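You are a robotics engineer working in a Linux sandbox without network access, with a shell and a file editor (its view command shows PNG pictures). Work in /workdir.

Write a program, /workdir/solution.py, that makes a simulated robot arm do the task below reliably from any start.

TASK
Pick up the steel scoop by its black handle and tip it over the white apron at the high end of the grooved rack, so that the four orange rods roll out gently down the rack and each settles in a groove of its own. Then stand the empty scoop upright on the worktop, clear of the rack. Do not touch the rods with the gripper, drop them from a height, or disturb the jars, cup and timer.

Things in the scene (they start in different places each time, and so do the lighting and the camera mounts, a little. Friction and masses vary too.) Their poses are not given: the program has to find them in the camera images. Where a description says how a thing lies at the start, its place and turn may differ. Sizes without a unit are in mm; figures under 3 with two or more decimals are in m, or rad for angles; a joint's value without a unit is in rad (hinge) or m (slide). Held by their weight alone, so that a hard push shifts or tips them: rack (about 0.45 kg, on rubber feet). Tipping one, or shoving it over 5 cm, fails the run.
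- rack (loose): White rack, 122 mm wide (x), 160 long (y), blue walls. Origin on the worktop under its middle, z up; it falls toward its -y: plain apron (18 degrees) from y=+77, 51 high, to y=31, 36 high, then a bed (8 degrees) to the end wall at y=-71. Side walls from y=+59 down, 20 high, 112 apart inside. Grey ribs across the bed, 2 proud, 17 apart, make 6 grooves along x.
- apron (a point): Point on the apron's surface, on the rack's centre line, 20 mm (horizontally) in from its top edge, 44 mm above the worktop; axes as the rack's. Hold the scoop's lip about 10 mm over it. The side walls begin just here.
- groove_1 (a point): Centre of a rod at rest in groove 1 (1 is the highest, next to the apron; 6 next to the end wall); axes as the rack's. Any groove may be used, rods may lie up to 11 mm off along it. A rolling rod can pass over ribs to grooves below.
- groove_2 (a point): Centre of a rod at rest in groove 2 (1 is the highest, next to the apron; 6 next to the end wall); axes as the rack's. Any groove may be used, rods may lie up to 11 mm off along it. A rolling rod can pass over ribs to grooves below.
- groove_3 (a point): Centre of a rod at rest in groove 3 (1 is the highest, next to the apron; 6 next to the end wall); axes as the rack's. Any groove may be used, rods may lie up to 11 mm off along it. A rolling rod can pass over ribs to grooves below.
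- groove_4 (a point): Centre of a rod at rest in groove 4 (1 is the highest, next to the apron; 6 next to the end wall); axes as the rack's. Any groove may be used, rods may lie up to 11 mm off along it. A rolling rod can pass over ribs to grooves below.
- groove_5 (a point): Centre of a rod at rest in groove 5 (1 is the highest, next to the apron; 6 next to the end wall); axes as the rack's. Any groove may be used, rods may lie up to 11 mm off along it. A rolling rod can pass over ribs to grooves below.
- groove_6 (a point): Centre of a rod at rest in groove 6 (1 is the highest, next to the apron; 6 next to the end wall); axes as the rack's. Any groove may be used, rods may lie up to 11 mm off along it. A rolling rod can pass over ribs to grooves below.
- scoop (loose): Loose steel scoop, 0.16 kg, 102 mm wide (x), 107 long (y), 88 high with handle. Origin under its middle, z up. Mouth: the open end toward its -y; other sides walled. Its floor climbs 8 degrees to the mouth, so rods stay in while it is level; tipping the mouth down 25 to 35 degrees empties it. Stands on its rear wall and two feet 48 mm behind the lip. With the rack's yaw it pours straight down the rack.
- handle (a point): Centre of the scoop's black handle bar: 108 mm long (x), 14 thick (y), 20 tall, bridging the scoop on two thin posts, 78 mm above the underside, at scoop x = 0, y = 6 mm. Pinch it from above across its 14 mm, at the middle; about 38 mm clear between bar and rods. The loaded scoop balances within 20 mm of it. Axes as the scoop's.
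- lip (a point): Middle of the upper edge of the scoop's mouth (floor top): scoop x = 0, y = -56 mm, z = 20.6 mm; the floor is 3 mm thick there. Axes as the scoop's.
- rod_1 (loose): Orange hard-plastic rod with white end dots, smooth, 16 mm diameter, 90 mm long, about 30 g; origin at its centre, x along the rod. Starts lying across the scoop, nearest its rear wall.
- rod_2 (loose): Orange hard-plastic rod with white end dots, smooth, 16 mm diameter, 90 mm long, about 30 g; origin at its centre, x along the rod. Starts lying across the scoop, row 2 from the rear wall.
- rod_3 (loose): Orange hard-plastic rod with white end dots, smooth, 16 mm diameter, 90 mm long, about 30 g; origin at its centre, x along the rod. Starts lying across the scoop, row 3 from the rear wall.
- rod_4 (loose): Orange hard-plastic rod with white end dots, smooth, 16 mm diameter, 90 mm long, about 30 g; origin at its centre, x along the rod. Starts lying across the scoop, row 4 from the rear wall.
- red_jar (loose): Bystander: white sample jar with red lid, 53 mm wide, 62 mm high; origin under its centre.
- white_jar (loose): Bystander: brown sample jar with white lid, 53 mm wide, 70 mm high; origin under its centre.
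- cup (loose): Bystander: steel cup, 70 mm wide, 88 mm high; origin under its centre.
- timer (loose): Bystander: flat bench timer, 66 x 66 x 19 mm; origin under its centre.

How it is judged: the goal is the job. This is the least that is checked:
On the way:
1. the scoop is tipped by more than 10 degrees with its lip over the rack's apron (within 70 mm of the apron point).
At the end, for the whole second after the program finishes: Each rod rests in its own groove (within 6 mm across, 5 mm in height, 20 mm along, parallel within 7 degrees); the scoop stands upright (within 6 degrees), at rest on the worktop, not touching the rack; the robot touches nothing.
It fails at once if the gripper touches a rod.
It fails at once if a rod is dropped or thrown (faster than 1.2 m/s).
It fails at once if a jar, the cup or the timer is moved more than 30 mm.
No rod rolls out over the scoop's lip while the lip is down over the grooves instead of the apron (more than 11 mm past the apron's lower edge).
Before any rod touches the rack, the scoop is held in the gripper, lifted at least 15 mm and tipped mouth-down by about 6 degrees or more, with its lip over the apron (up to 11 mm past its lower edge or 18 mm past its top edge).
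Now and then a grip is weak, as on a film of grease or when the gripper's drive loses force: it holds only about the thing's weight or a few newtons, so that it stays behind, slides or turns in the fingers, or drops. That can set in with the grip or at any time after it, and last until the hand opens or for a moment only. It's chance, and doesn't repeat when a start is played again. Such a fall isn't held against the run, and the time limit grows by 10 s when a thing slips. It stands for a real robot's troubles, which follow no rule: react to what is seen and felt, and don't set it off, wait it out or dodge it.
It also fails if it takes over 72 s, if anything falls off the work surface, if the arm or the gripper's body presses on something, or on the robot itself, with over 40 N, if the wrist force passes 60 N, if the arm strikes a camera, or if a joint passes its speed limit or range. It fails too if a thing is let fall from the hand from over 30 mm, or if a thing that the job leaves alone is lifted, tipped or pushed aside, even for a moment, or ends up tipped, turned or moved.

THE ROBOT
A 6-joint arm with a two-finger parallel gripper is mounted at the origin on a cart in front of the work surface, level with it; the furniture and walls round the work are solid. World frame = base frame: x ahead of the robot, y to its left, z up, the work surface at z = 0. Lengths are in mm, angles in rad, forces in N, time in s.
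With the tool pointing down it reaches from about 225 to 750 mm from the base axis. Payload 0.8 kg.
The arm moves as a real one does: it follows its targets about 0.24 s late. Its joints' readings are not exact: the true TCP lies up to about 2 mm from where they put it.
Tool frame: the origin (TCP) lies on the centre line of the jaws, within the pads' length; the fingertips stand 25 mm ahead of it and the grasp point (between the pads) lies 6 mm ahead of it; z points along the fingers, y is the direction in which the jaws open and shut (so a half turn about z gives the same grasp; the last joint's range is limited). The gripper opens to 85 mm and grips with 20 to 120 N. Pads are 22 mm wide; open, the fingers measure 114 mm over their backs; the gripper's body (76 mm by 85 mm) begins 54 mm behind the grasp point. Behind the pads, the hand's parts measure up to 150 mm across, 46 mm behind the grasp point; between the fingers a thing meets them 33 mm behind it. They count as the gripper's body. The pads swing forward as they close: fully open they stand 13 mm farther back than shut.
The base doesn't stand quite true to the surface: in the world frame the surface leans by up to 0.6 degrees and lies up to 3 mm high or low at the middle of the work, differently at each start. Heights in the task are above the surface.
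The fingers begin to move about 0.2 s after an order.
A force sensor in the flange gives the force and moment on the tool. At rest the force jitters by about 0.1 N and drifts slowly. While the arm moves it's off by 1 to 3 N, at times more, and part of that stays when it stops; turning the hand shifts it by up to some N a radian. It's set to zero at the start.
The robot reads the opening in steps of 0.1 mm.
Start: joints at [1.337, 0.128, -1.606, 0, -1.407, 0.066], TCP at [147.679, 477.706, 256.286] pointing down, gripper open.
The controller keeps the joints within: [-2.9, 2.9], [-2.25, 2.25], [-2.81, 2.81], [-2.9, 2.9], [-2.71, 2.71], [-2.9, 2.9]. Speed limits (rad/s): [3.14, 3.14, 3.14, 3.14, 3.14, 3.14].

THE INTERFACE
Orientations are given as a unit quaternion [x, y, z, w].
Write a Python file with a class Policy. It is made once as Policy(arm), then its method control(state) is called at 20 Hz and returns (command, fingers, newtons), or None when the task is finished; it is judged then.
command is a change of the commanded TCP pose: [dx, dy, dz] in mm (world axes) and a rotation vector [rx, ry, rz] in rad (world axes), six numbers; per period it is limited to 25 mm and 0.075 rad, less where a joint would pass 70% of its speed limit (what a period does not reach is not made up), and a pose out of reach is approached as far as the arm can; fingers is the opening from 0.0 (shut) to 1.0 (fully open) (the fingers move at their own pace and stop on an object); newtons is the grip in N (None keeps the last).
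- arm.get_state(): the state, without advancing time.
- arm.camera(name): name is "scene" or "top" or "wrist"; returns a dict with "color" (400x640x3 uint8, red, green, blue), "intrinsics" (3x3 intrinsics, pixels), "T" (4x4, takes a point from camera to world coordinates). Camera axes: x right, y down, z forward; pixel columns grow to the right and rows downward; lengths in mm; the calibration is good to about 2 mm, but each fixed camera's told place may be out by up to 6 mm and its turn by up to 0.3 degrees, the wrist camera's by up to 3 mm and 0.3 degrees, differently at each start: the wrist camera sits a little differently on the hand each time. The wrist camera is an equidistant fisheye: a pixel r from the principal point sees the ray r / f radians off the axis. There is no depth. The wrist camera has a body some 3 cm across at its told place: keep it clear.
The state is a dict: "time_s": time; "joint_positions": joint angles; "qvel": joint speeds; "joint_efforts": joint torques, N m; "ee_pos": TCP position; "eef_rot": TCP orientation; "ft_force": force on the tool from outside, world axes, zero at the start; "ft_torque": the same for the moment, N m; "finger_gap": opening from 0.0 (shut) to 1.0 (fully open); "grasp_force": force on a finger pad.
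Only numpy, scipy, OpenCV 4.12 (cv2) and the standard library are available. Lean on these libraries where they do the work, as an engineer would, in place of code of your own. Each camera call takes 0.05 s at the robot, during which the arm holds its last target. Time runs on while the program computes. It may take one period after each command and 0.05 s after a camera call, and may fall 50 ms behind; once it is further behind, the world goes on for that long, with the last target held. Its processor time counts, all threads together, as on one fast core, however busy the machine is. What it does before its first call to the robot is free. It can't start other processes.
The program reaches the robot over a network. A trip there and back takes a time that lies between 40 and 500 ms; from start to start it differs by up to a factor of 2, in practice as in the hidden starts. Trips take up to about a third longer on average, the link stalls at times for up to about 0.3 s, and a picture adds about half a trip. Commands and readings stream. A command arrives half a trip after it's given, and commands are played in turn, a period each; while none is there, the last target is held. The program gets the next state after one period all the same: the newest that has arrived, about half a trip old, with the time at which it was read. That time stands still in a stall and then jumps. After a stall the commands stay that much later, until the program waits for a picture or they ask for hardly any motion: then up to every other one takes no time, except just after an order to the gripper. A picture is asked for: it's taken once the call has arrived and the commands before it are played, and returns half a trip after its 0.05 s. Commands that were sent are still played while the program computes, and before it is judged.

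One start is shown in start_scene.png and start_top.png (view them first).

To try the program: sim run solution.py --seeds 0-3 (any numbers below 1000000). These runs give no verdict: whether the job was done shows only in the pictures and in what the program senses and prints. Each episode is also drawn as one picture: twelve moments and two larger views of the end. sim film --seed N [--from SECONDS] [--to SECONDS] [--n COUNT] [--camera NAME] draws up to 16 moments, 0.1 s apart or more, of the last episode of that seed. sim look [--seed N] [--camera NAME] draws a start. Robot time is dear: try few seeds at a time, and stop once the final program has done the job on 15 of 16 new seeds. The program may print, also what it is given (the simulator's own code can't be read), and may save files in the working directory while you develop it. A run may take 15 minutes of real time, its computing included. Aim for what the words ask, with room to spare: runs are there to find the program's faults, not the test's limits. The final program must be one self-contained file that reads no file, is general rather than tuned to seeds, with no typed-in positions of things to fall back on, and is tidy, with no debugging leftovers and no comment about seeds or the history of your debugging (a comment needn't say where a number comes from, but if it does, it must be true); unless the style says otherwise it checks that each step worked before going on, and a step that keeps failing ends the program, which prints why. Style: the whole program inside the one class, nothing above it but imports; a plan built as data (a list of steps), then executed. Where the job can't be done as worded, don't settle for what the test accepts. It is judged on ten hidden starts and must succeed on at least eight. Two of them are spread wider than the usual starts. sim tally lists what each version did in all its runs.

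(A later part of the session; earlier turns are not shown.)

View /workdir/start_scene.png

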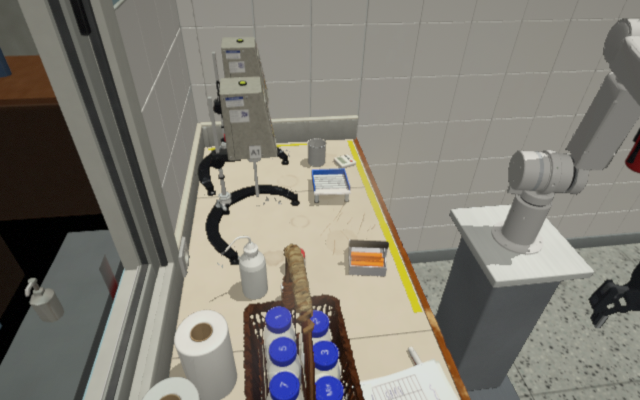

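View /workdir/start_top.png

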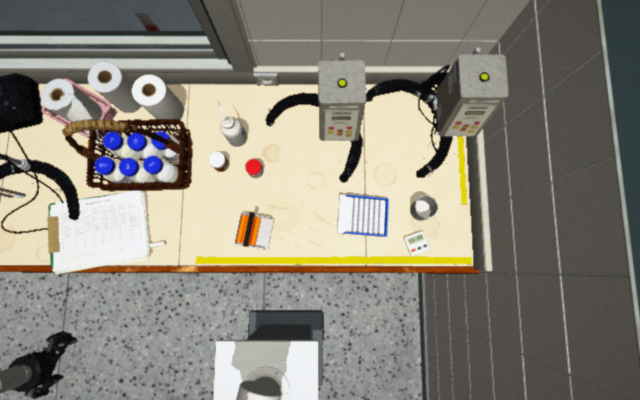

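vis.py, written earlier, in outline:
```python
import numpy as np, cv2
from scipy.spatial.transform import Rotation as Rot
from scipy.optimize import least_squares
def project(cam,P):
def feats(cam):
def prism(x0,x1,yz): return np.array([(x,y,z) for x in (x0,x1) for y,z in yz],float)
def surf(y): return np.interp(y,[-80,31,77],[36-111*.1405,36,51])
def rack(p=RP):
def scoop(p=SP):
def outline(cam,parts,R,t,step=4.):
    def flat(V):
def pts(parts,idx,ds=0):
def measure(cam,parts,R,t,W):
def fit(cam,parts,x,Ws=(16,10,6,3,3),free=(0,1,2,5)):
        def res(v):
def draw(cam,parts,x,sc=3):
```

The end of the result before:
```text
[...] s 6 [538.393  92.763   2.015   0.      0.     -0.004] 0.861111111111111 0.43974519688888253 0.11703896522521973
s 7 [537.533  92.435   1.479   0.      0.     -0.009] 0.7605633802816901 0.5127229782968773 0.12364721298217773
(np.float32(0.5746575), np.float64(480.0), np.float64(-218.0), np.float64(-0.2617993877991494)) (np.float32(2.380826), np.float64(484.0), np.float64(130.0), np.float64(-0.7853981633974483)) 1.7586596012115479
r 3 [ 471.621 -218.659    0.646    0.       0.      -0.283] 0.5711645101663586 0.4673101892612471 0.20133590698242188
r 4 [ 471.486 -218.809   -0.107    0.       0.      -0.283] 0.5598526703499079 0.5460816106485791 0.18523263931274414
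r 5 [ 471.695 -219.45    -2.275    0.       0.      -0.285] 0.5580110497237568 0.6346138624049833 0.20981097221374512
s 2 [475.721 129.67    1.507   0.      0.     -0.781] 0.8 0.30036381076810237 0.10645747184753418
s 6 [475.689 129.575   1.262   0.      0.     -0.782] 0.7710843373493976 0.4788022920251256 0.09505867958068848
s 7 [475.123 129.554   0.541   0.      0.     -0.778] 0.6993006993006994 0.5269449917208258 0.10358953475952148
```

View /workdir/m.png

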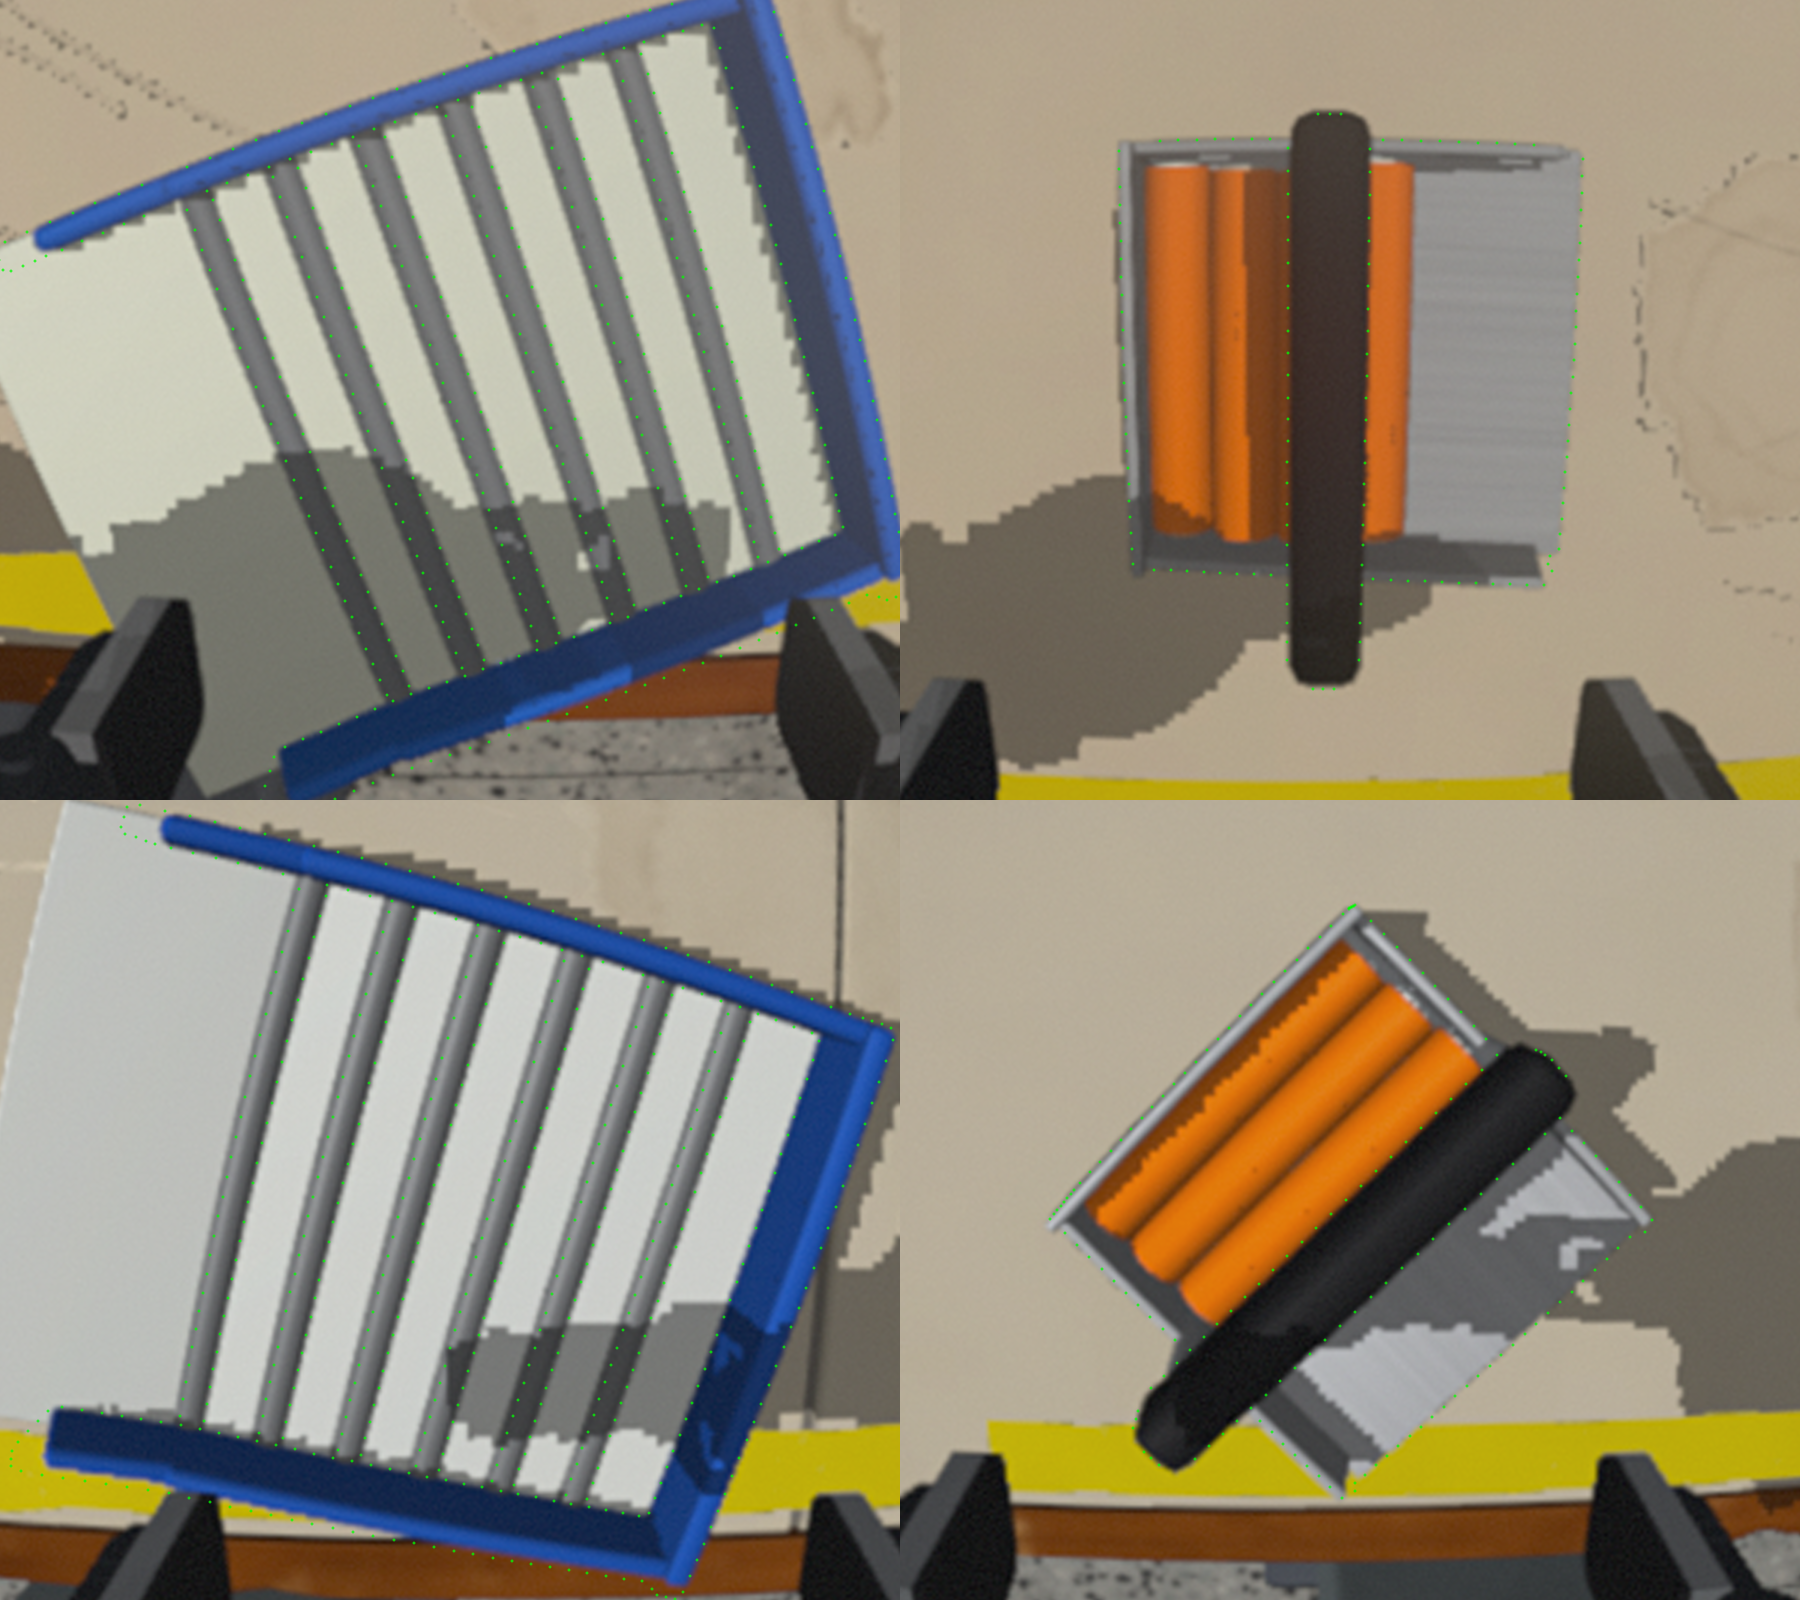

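```bash
cd /workdir; cat > cal.py <<'E'
import pickle,vis
from vis import *
np.set_printoptions(precision=3,suppress=True)
D=pickle.load(open('d/D.pkl','rb'))
def rack2(p):
    P=[]
    for s in(-1,1):
        P.append(('blue',prism(56*s,p['wx']*s,[(p['wy'],surf(p['wy'])),(p['wy2'],surf(p['wy2'])+p['wh1']),(31,36),(29,36+p['wh'])])))
        P.append(('blue',prism(56*s,p['wx']*s,[(31,36),(29,36+p['wh']),(-71,21.7),(-73,21.7+p['wh2'])])))
    P.append(('blue',prism(-p['wx'],p['wx'],[(p['ey'],21.7),(p['ey']-5,21),(p['ew']+5,p['eh']+.7),(p['ew'],p['eh'])])))
    for k in range(6):
        y=p['ry']-k*16.83;w=p['rw']
        P.append(('rib',prism(-56,56,[(y-w,surf(y-w)),(y+w,surf(y+w)),(y-w*.5,surf(y)+1.5),(y+w*.5,surf(y)+1.7)])))
    return P
RP2=dict(wx=61.,wy=55.,wy2=52.,wh1=17.,wh=17.,wh2=17.,ey=-71.,ew=-79.,eh=44.,ry=31.,rw=2.5)
ims=[]
for n,fn,p0 in(('r',rack2,RP2),('s',scoop,SP)):
    keys=list(p0);runs=sorted({f for f,_,_ in D[n]})
    v=np.r_[[p0[k] for k in keys],np.concatenate([[x for f,_,x in D[n] if f==r][1] for r in runs])];v0=v.copy()
    def un(v): return dict(zip(keys,v)),v[len(keys):].reshape(-1,6)
    for W in(12,8,5,3,3):
        p,xs=un(v);M=fn(p);ms=[]
        for f,c,_ in D[n]:
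            x=xs[runs.index(f)];ms.append(measure(c,M,Rot.from_euler('xyz',x[3:]),x[:3],W))
        def res(v):
            p,xs=un(v);M=fn(p);o=[(v-v0)[:len(keys)]*.1,xs[:,3:5].ravel()*100]
            for (f,c,_),(idx,m,nn,_) in zip(D[n],ms):
                x=xs[runs.index(f)];o.append(((project(c,Rot.from_euler('xyz',x[3:]).apply(pts(M,idx))+x[:3])-m)*nn).sum(1))
            return np.concatenate(o)
        r=least_squares(res,v,loss='cauchy',f_scale=W/5,x_scale='jac',max_nfev=12);v=r.x
    p,xs=un(v);print({k:round(float(a),1) for k,a in p.items()},xs,np.median(abs(r.fun)))
    for i,(f,c,_) in enumerate(D[n]):
        print(fit(c,fn(p),xs[runs.index(f)]))
        if i in(2,3):ims.append(draw(c,fn(p),xs[runs.index(f)]))
cv2.imwrite('m.png',np.vstack([np.hstack(ims[i:i+2]) for i in range(0,len(ims),2)]))
E
python3 cal.py
```

View /workdir/m.png

```text
{'wx': 60.4, 'wy': 55.3, 'wy2': 50.7, 'wh1': 17.2, 'wh': 17.7, 'wh2': 18.4, 'ey': -73.8, 'ew': -81.5, 'eh': 41.3, 'ry': 29.0, 'rw': 3.3} [[ 454.509 -250.377    3.779    0.013    0.015    0.319]
 [ 472.525 -215.905    0.544    0.009    0.009   -0.284]] 0.22419433613794093
(array([ 454.322, -250.159,    3.727,    0.013,    0.015,    0.32 ]), np.float64(0.9814814814814815), np.float64(0.1275048049056092))
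(array([ 454.447, -250.501,    3.752,    0.013,    0.015,    0.32 ]), np.float64(0.9721189591078067), np.float64(0.11242392825483442))
(array([ 455.155, -250.141,    3.943,    0.013,    0.015,    0.318]), np.float64(0.9177820267686425), np.float64(0.11903816671307499))
(array([ 472.513, -215.845,    0.872,    0.009,    0.009,   -0.283]), np.float64(0.9888059701492538), np.float64(0.1422860993908181))
(array([ 472.491, -215.969,    0.749,    0.009,    0.009,   -0.283]), np.float64(0.9813780260707635), np.float64(0.16759319015342858))
(array([ 472.717, -215.762,    0.778,    0.009,    0.009,   -0.285]), np.float64(0.9473684210526315), np.float64(0.1770312061525939))
{'ry': 50.6, 'rh': 37.4, 'rx': 50.3, 'fy': -46.5, 'fh': 42.8, 'sh': 29.8, 'hr': 4.8, 'hx': 54.1, 'hw': 6.8} [[538.254  92.82    1.13    0.005   0.003  -0.003]
 [476.236 129.916   1.531   0.012  -0.     -0.781]] 0.2545799547497198
(array([538.172,  93.205,   1.316,   0.005,   0.003,  -0.003]), np.float64(0.9931972789115646), np.float64(0.13203348941917037))
(array([538.279,  92.87 ,   1.157,   0.005,   0.003,  -0.003]), np.float64(0.9859154929577465), np.float64(0.11070894632838815))
(array([538.336,  92.53 ,   1.198,   0.005,   0.003,  -0.003]), np.float64(0.9785714285714285), np.float64(0.13854035514603538))
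(array([476.37 , 130.061,   2.406,   0.012,  -0.   ,  -0.782]), np.float64(0.9938650306748467), np.float64(0.16890311332884161))
(array([476.252, 129.886,   1.433,   0.012,  -0.   ,  -0.781]), np.float64(0.9753086419753086), np.float64(0.14143875720540625))
(array([475.728, 129.891,   0.741,   0.012,  -0.   ,  -0.78 ]), np.float64(0.963768115942029), np.float64(0.1724543826965631))
```

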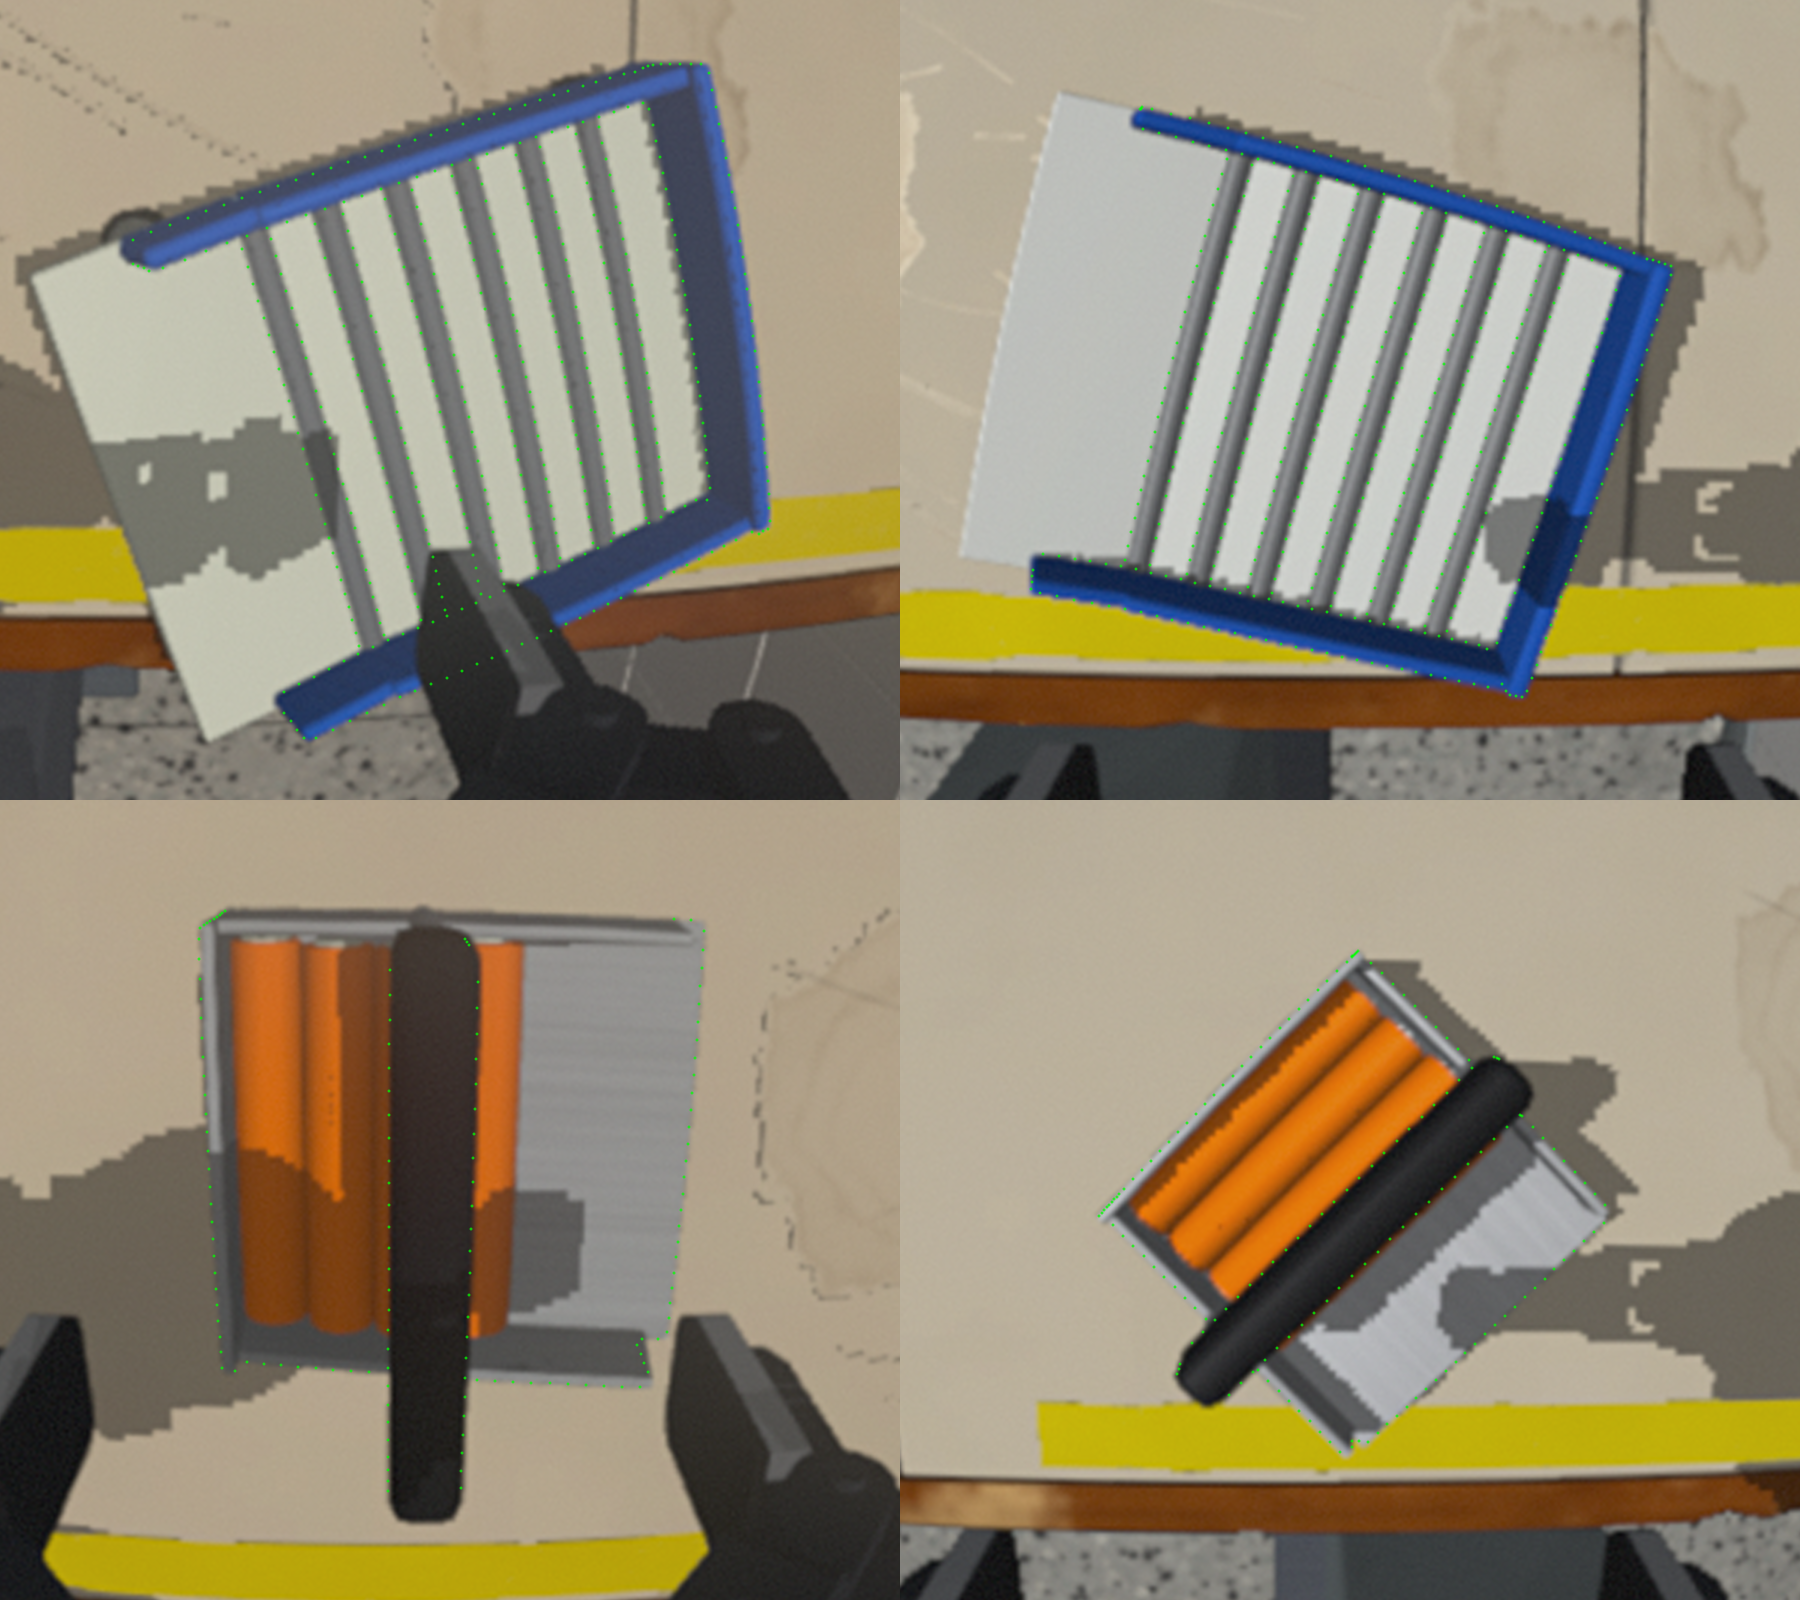

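```bash
cd /workdir; cat > solution.py <<'E'
import itertools

import cv2
import numpy as np
from scipy.optimize import least_squares
from scipy.spatial.transform import Rotation


class Policy:
    """Pours four rods from a scoop into a grooved rack, then stands the scoop down."""

    PERIOD = 0.05
    GRIP_N = 80.0
    OPEN = 0.6
    HANDLE = np.array([0.0, 6.0, 78.0])
    LIP = np.array([0.0, -56.0, 20.6])
    GRASP_AHEAD = 6.0
    LIP_Y = 60.0
    TIP_RATE = 12.0

    class StepFailed(Exception):
        pass

    def __init__(self, arm):
        self.arm = arm
        self.rack_model = self.build_rack()
        self.scoop_model = self.build_scoop()
        self.fingers = 1.0
        self.hold = None
        self.runner = self.execute()

    def control(self, state):
        self.state = state
        return next(self.runner, None)

    def execute(self):
        self.target = self.tool()
        top = self.picture("top")
        self.rack, s1 = self.search(top, self.RL, (500, 0), (300, 750), 5.0)
        self.scoop, s2 = self.search(top, self.SL, (500, 0), (300, 750), 5.0)
        self.mount = np.linalg.inv(self.tool()) @ self.picture("wrist")["T"]
        self.fingers = self.OPEN
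        flip = self.pose((0, 0, 0), np.pi)
        yield from self.move(self.rack @ self.pose((-35, 0, 160)) @ flip, 450)
        cam = self.picture("wrist")
        self.rack, q = self.fit(cam, self.rack_model, self.rack, (0, 1, 2, 5))
        print('rack', s1, s2, self.rack[:3, 3], q)
        yield from self.move(self.scoop @ self.pose((-25, 6, 150)) @ flip, 400)
        cam = self.picture("wrist")
        self.scoop, q = self.fit(cam, self.scoop_model, self.scoop, (0, 1, 2, 5))
        print('scoop', self.scoop[:3, 3], q)
        home = self.scoop
        g = self.pose(self.HANDLE + (0, 0, self.GRASP_AHEAD)) @ flip
        yield from self.move(self.scoop @ self.pose((0, 0, 35)) @ g, 200, settle=False)
        yield from self.move(self.scoop @ g, 100)
        self.fingers = 0.0
        yield from self.wait(1.1)
        self.hold = np.linalg.inv(g)
        self.inhand()
        yield from self.carry(self.pose((0, 0, 50)) @ self.scoop, 100)
        self.inhand()
        yield from self.carry(self.pour_pose(0, 72), 150)
        cam = self.inhand()
        r, q = self.fit(cam, self.rack_model, self.rack, (0, 1, 2, 5), (5, 3, 3))
        print('rack2', (np.linalg.inv(self.rack) @ r)[:3, 3], q)
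        yield from self.carry(self.pour_pose(6, 59), 50)
        self.inhand()
        for a in np.arange(6, 28, self.TIP_RATE * self.PERIOD):
            yield self.command(self.pour_pose(a, np.interp(a, (6, 18), (59, 55))) @ np.linalg.inv(self.hold))
        yield from self.wait(1.0)
        self.picture("wrist")
        yield from self.carry(self.pour_pose(0, 80), 100)
        self.inhand()
        yield from self.carry(self.pose((0, 0, 50)) @ home, 200)
        self.inhand()
        yield from self.carry(home, 60)
        self.fingers = self.OPEN
        yield from self.wait(0.8)
        yield from self.move(self.pose((0, 0, 80)) @ self.target, 150)
        self.picture("wrist")

    def inhand(self):
        cam = self.picture("wrist")
        tool = cam["T"] @ np.linalg.inv(self.mount)
        seen, q = self.fit(cam, self.scoop_model, tool @ self.hold, range(6), (8, 5, 3, 3))
        d = np.linalg.inv(tool @ self.hold) @ seen
        print('hold', self.state['time_s'], d[:3, 3], np.degrees(Rotation.from_matrix(d[:3, :3]).as_rotvec()), q, self.state['finger_gap'] * 85, self.state['grasp_force'], self.state['ft_force'])
        return cam

    def pour_pose(self, tip, z):
        return self.rack @ self.pose((0, self.LIP_Y, z), np.radians(tip)) @ self.pose(-self.LIP)

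    def carry(self, scoop, speed):
        yield from self.move(scoop @ np.linalg.inv(self.hold), speed)

    # ------------------------------------------------------------------ motion

    @staticmethod
    def pose(place, rx=0.0, ry=0.0, rz=0.0):
        matrix = np.eye(4)
        matrix[:3, :3] = Rotation.from_euler("xyz", (rx, ry, rz)).as_matrix()
        matrix[:3, 3] = place
        return matrix

    @staticmethod
    def apply(pose, points):
        return points @ pose[:3, :3].T + pose[:3, 3]

    @staticmethod
    def difference(start, end):
        turn = Rotation.from_matrix(end[:3, :3] @ start[:3, :3].T).as_rotvec()
        return np.r_[end[:3, 3] - start[:3, 3], turn]

    @staticmethod
    def shifted(pose, change):
        result = pose.copy()
        result[:3, 3] += change[:3]
        result[:3, :3] = Rotation.from_rotvec(change[3:]).as_matrix() @ pose[:3, :3]
        return result

    def tool(self):
        matrix = self.pose(self.state["ee_pos"])
        matrix[:3, :3] = Rotation.from_quat(self.state["eef_rot"]).as_matrix()
        return matrix

    def command(self, target):
        change = self.difference(self.target, target)
        self.target = target
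        return change, self.fingers, self.GRIP_N

    def wait(self, seconds):
        for _ in range(round(seconds / self.PERIOD)):
            yield self.command(self.target)

    def move(self, goal, speed, settle=True):
        start = self.target
        change = self.difference(start, goal)
        seconds = max(1.5 * np.linalg.norm(change[:3]) / speed, 1.5 * np.linalg.norm(change[3:]) / 0.9, 0.4)
        for u in np.linspace(0, 1, int(seconds / self.PERIOD) + 2)[1:]:
            yield self.command(self.shifted(start, change * u * u * (3 - 2 * u)))
        if settle:
            for _ in range(40):
                error = self.difference(self.tool(), goal)
                if np.linalg.norm(error[:3]) < 1.0 and np.linalg.norm(error[3:]) < 0.006:
                    return
                yield self.command(goal)
            print('not settled', error)

    # ------------------------------------------------------------------ models

    RL = [("blue", 44, [(63, -79, 57, 1), (53, -68, 57, -1.25)])]
    SL = [("orange", 20, [(45, -16, 48, 1.5), (57, -40, 60, -0.5)]),
          ("dark", 84, [(54, -1, 13, 1), (62, -13, 25, -0.35)]),
          ("steel", 20, [(48, -54, -20, 1)])]

    @staticmethod
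    def prism(x0, x1, section):
        return np.array([(x, y, z) for x in (x0, x1) for y, z in section], float)

    @staticmethod
    def rack_height(y):
        return np.interp(y, (-80, 31, 77), (20.4, 36, 51))

    def build_rack(self):
        parts = [("blue", self.prism(-60.5, 60.5, [(-71.3, 21.7), (-76.3, 21), (-79, 41.5), (-74, 42.2)]))]
        for side in (-1, 1):
            parts.append(("blue", self.prism(56 * side, 60.5 * side, [(58, 44.8), (53, 60.5), (31, 36), (29, 53.5)])))
            parts.append(("blue", self.prism(56 * side, 60.5 * side, [(31, 36), (29, 53.5), (-71, 21.7), (-73, 40)])))
        for y in 31.3 - 16.83 * np.arange(6):
            section = [(y + dy, self.rack_height(y + dy) + dz) for dy, dz in ((-3.3, 0), (3.3, 0), (-1.6, 1.6), (1.6, 1.6))]
            parts.append(("rib", self.prism(-56, 56, section)))
        return parts

    def build_scoop(self):
        radius = 4.8
        rounding = np.array([v for v in itertools.product((0, 1), repeat=3) if any(v)], float)
        rounding *= radius / np.linalg.norm(rounding, axis=1, keepdims=True)
        corner = np.array([54, 6.9, 10]) - radius + rounding
        bar = np.vstack([corner * signs for signs in itertools.product((-1, 1), repeat=3)]) + self.HANDLE
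        parts = [("dark", bar),
                 ("steel", self.prism(-51, 51, [(-56, 20.6), (-56, 17.6), (48, 6), (48, 3)])),
                 ("steel", self.prism(-50.5, 50.5, [(50.6, 0), (50.6, 37.4), (48, 0), (48, 37.4)]))]
        for side in (-1, 1):
            parts.append(("steel", self.prism(48 * side, 51 * side, [(48, 3), (48, 29.8), (-46.5, 42.8), (-50, 18)])))
        return parts

    # ------------------------------------------------------------------ vision

    def picture(self, name):
        cam = dict(self.arm.camera(name), fisheye=name == "wrist")
        red, green, blue = cv2.split(cv2.GaussianBlur(cam["color"].astype(np.float32), (0, 0), 0.6))
        total = red + green + blue + 15
        coolness = (blue - red) / total
        value = np.maximum(red, np.maximum(green, blue))
        darkness = -0.6 * np.log(value + 25)
        cam["edges"] = {"blue": 2 * np.clip(coolness, 0, 0.25), "steel": 5 * np.clip(coolness, -0.13, 0.03),
                        "dark": darkness, "rib": darkness}
        cam["masks"] = {
            "blue": np.clip(5 * coolness, 0, 1),
            "steel": np.clip(30 * (coolness + 0.035), 0, 1),
            "dark": np.clip((110 - value) / 60, 0, 1),
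            "orange": np.clip(8 * ((red - green) / total - 0.1), 0, 1) * np.clip(10 * ((green - blue) / total - 0.08), 0, 1)}
        return cam

    @staticmethod
    def project(cam, points):
        local = (points - cam["T"][:3, 3]) @ cam["T"][:3, :3]
        radial = np.hypot(local[..., 0], local[..., 1]) + 1e-9
        scale = np.arctan2(radial, local[..., 2]) / radial if cam["fisheye"] else 1 / local[..., 2]
        matrix = cam["intrinsics"]
        return local[..., :2] * scale[..., None] * np.diag(matrix)[:2] + matrix[:2, 2]

    @staticmethod
    def sample(image, pixels):
        return cv2.remap(image, pixels.astype(np.float32), None, cv2.INTER_LINEAR, borderMode=cv2.BORDER_REPLICATE)

    def search(self, cam, layers, centre, half, step):
        x, y = np.meshgrid(*[c + np.arange(-h, h, step) for c, h in zip(centre, half)], indexing="ij")
        maps = [self.sample(cam["masks"][kind], self.project(cam, np.dstack([x, y, np.full_like(x, z)])))
                for kind, z, _ in layers]
        reach = np.arange(-(100 // step), 100 // step + 1) * step
        a, b = np.meshgrid(reach, reach, indexing="ij")
        best_score, best = -np.inf, None
        for yaw in np.radians(np.arange(-180, 180, 7.5)):
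            u, v = a * np.cos(yaw) + b * np.sin(yaw), b * np.cos(yaw) - a * np.sin(yaw)
            score = 0
            for image, (_, _, boxes) in zip(maps, layers):
                kernel = sum(weight * np.clip((half_width - abs(u)) / step + 0.5, 0, 1)
                             * np.clip(np.minimum(v - y0, y1 - v) / step + 0.5, 0, 1)
                             for half_width, y0, y1, weight in boxes)
                score = score + cv2.filter2D(image, -1, np.float32(kernel / kernel.clip(0).sum()))
            peak = np.unravel_index(score.argmax(), score.shape)
            if score[peak] > best_score:
                best_score, best = score[peak], self.pose((x[peak], y[peak], 0), rz=yaw)
        return best, best_score

    def outline(self, cam, parts, pose):
        eye = self.apply(np.linalg.inv(pose), cam["T"][:3, 3])
        facing = Rotation.align_vectors([(0, 0, 1)], [self.HANDLE / 2 - eye])[0].as_matrix()

        def flatten(points):
            local = (points - eye) @ facing.T
            return np.float32(300 * local[:, :2] / local[:, 2:])

        hulls = [corners[cv2.convexHull(flatten(corners), returnPoints=False)[:, 0]] for _, corners in parts]
        points, tangents, owners = [], [], []
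        for index, hull in enumerate(hulls):
            for start, edge in zip(hull, np.roll(hull, -1, axis=0) - hull):
                length = np.linalg.norm(edge)
                if length > 4:
                    count = max(int(length / 4), 3)
                    points.append(start + np.outer((np.arange(count) + 0.5) / count, edge))
                    tangents += [edge / length] * count
                    owners += [index] * count
        points, tangents, owners = np.vstack(points), np.array(tangents), np.array(owners)
        kinds = np.array([kind for kind, _ in parts])[owners]
        flat, visible = flatten(points), np.ones(len(points), bool)
        for index, ((kind, _), hull) in enumerate(zip(parts, hulls)):
            if kind != "rib":
                polygon = flatten(hull)
                inside = np.array([cv2.pointPolygonTest(polygon, p, True) > -0.7 for p in flat.tolist()])
                visible &= ~inside | (owners == index) | (kinds == "dark")
        return points[visible], tangents[visible], kinds[visible]

    def fit(self, cam, parts, pose, free, reaches=(18, 12, 6, 3, 3)):
        free = list(free)
        for reach in reaches:
            points, tangents, kinds = self.outline(cam, parts, pose)
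            pixels = self.project(cam, self.apply(pose, points))
            along = self.project(cam, self.apply(pose, points + 0.5 * tangents)) - pixels
            normals = along[:, ::-1] * (1, -1) / np.linalg.norm(along, axis=1, keepdims=True)
            offsets = np.arange(-reach - 1, reach + 1.1, 0.5)
            lines = pixels[:, None] + normals[:, None] * offsets[:, None]
            profiles = np.zeros(lines.shape[:2])
            for kind in set(kinds):
                profiles[kinds == kind] = self.sample(cam["edges"][kind], lines[kinds == kind])
            contrast, offsets = profiles[:, :-4] - profiles[:, 4:], offsets[2:-2]
            peak = (contrast * (1 - 0.4 * (offsets / reach) ** 2)).argmax(1).clip(1, len(offsets) - 2)
            before, at, after = (contrast[np.arange(len(peak)), peak + k] for k in (-1, 0, 1))
            shift = offsets[peak] + 0.5 * np.clip((before - after) / np.minimum(2 * (before - 2 * at + after), -1e-6), -1, 1)
            found = (at > 0.1) & ((kinds != "rib") | (reach < 10))
            if found.sum() < 20:
                return pose, 0.0

            def moved(values):
                change = np.zeros(6)
                change[free] = values
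                return pose @ self.shifted(np.eye(4), change * (1, 1, 1, 0.01, 0.01, 0.01))

            def residuals(values):
                motion = self.project(cam, self.apply(moved(values), points[found])) - pixels[found]
                return np.r_[(motion * normals[found]).sum(1) - shift[found], 0.02 * values]

            result = least_squares(residuals, np.zeros(len(free)), loss="cauchy", f_scale=reach / 5, max_nfev=12, ftol=1e-3)
            pose = moved(result.x)
        return pose, np.sum(abs(result.fun[:found.sum()]) < 1) / len(points)
E
cat > devtail.py <<'E'

import pickle, time
_Base=Policy
class Policy(_Base):
    def __init__(s,arm):
        super().__init__(arm); s._log=[]; s._st=[]; np.set_printoptions(precision=2,suppress=True)
        s._id='%d'%(time.time()*1000%1e8); print('LOG',s._id)
    def picture(s,name):
        c=super().picture(name); s._log.append((name,{k:c[k] for k in('color','T','intrinsics','fisheye')},s.state,dict(rack=getattr(s,'rack',None),scoop=getattr(s,'scoop',None),hold=s.hold,mount=getattr(s,'mount',None)))); return c
    def control(s,st):
        s._st.append(st); r=super().control(st)
        if r is None: pickle.dump((s._log,s._st),open('d/r_%s.pkl'%s._id,'wb'))
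        return r
E
cat > show.py <<'E'
import pickle,glob,numpy as np,cv2,sys
ims=[]
for a in sys.argv[1:]:
    f,_,sel=a.partition(':')
    L,_=pickle.load(open('d/r_%s.pkl'%f,'rb'))
    L=[l for l in L if l[0]=='wrist']
    for i in (map(int,sel.split(',')) if sel else range(1,len(L))):
        im=L[i][1]['color'][...,::-1].copy();cv2.putText(im,'%s #%d t=%.1f'%(f,i,L[i][2]['time_s']),(5,20),0,.6,(0,0,255),2);ims.append(im)
while len(ims)%3: ims.append(ims[-1]*0)
cv2.imwrite('m.png',np.vstack([np.hstack(ims[i:i+3]) for i in range(0,len(ims),3)]))
E
cat solution.py devtail.py > dev.py; sim run dev.py --seeds 0-3
```

```text
seed 0: ran (31.12 s, 0.24 s of it while the program computed)
  peaks (forces smoothed over 0.04 s; joint_speed as a share of its limit): {'wrist_N': 6.55, 'joint_speed': 0.45}
  printed:
    LOG 15778694
    rack 0.57697767 2.372725 [ 456.94 -325.48    4.23] 0.9759704251386322
    scoop [610.12 121.26   5.13] 0.8857142857142857
    hold 9.3583 [-0.04 -0.91 -0.11] [0.77 0.13 0.1 ] 0.6351351351351351 12.764929742388759 78.12721610069275 [ 2.69 -3.97  2.42]
    hold 10.7667 [-0.03 -0.88 -0.14] [0.8  0.13 0.09] 0.6418918918918919 12.63056206088993 77.8490960597992 [ 3.57 -4.88 -2.56]
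    hold 14.8667 [ 0.12 -1.35  0.16] [0.44 0.1  0.03] 0.4503311258278146 12.63056206088993 77.8606903553009 [ 3.72 -5.81 -3.31]
    rack2 [ 0.71 -0.49 -1.04] 0.9364161849710982
    hold 15.8667 [-0.02 -0.87  0.07] [0.79 0.16 0.09] 0.4594594594594595 12.63056206088993 77.8551721572876 [ 3.48 -5.21 -2.98]
    hold 20.35 [-0.27 -2.42  0.28] [-0.32  0.45  0.02] 0.4503311258278146 12.4961943793911 92.02194929122925 [ 3.58 -6.54 -2.06]
    hold 23.8 [-0.47 -1.76 -0.51] [0.19 0.46 0.15] 0.6225165562913907 12.4961943793911 92.02223181724548 [ 3.79 -5.44 -1.85]
    not settled [-0.26 -0.01 -1.01  0.    0.   -0.  ]
seed 1: ran (26.98 s, 0.13 s of it while the program computed)
  peaks (forces smoothed over 0.04 s; joint_speed as a share of its limit): {'wrist_N': 5.6, 'joint_speed': 0.44}
  printed:
    LOG 15778693
    rack 0.5027361 2.32 [ 455.48 -253.03    3.09] 0.8964879852125693
    scoop [538.41  92.55   0.96] 1.0
    hold 8.6583 [-0.21  1.22 -0.44] [0.13 0.56 0.17] 0.6118421052631579 12.764929742388759 78.74479651451111 [-3.77  0.19  6.26]
    hold 10.0667 [-0.26  1.01 -0.45] [-0.03  0.58  0.15] 0.6118421052631579 12.764929742388759 77.96749591827393 [-3.72  0.29 -3.45]
    hold 13.2917 [0.32 0.42 0.57] [-0.4  0.3  0.2] 0.36486486486486486 12.764929742388759 77.94548392295837 [-2.6   0.54 -2.58]
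    rack2 [ 0.11 -0.28 -0.51] 0.8959537572254336
    hold 14.3 [0.01 0.48 0.52] [-0.34  0.53  0.22] 0.36486486486486486 12.764929742388759 77.95305132865906 [-2.86 -0.18 -3.12]
    hold 18.8333 [0.19 0.14 0.81] [-0.57  0.54  0.26] 0.36486486486486486 12.4961943793911 89.57635760307312 [-2.92 -0.43 -1.67]
    hold 21.4583 [-0.49  0.99 -0.67] [-0.03  0.81  0.13] 0.618421052631579 12.4961943793911 89.58767294883728 [-4.44  0.54 -1.04]
seed 2: ran (26.24 s, 0.12 s of it while the program computed)
  peaks (forces smoothed over 0.04 s; joint_speed as a share of its limit): {'wrist_N': 4.26, 'joint_speed': 0.42}
  printed:
    LOG 15778693
    rack 0.51691693 2.3678293 [ 471.75 -217.69    0.32] 0.9796672828096118
    scoop [475.43 131.99   1.46] 0.7928571428571428
    hold 8.3833 [-0.33 -0.94 -0.61] [ 0.27  0.46 -0.05] 0.6357615894039735 12.764929742388759 78.21378350257874 [-3.85 -0.67  4.28]
    hold 9.775 [-0.39 -0.83 -0.74] [ 0.35  0.5  -0.02] 0.6357615894039735 12.764929742388759 77.84806966781616 [-2.03 -0.44 -2.95]
    hold 12.6917 [-0.28 -1.03 -0.08] [0.21 0.5  0.07] 0.45695364238410596 12.764929742388759 77.85633444786072 [-1.89 -1.46 -2.37]
    rack2 [-0.02 -0.09 -0.48] 0.9364161849710982
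    hold 13.6833 [-0.39 -0.95 -0.36] [0.25 0.56 0.03] 0.45695364238410596 12.764929742388759 77.88201212882996 [-0.85 -0.41 -3.23]
    hold 18.25 [-0.7  -1.73 -0.62] [-0.23  0.72 -0.08] 0.48344370860927155 12.4961943793911 89.98095273971558 [-1.35 -0.39 -0.6 ]
    hold 20.8583 [-0.67 -1.62 -1.02] [-0.12  0.63 -0.12] 0.6291390728476821 12.4961943793911 89.98552322387695 [-2.4  -1.16 -2.02]
seed 3: ran (30.02 s, 0.27 s of it while the program computed)
  peaks (forces smoothed over 0.04 s; joint_speed as a share of its limit): {'wrist_N': 7.22, 'joint_speed': 0.4}
  printed:
    LOG 15778693
    rack 0.5349 2.3676476 [ 557.12 -276.03   -0.16] 0.9815157116451017
    scoop [532.24 140.31  -1.17] 0.9280575539568345
    hold 9.35 [ 0.38 -0.17 -0.17] [ 0.67 -0.13  0.14] 0.6026490066225165 12.63056206088993 78.69310140609741 [-2.1  -0.57  5.94]
    hold 10.7417 [ 0.54 -0.53 -0.4 ] [ 0.43 -0.29  0.14] 0.609271523178808 12.63056206088993 77.92368292808533 [ 0.36 -2.01 -4.35]
    hold 14.4167 [ 0.91 -0.24 -0.74] [ 0.6  -0.57  0.09] 0.4370860927152318 12.63056206088993 77.93487668037415 [ 0.34 -1.89 -3.63]
    rack2 [ 0.59 -0.36 -0.99] 0.9595375722543352
    hold 15.4583 [ 0.97 -0.59 -1.29] [ 0.36 -0.68  0.08] 0.44370860927152317 12.63056206088993 77.98346757888794 [ 0.38 -1.81 -3.99]
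    hold 20.0083 [ 0.98 -1.2  -0.19] [-0.05 -0.48  0.02] 0.4370860927152318 12.4961943793911 90.15140891075134 [ 0.36 -0.61 -1.69]
    hold 22.9333 [ 0.51 -1.08 -0.69] [ 0.06 -0.24  0.11] 0.6026490066225165 12.4961943793911 90.15750646591187 [ 0.65 -2.   -2.26]
    not settled [-0.27  0.03 -1.19  0.    0.   -0.  ]
seed 0 drawn, picture: /workdir/pics/film_7_0.png
seed 1 drawn, picture: /workdir/pics/film_7_1.png
seed 2 drawn, picture: /workdir/pics/film_7_2.png
seed 3 drawn, picture: /workdir/pics/film_7_3.png
4 run
```

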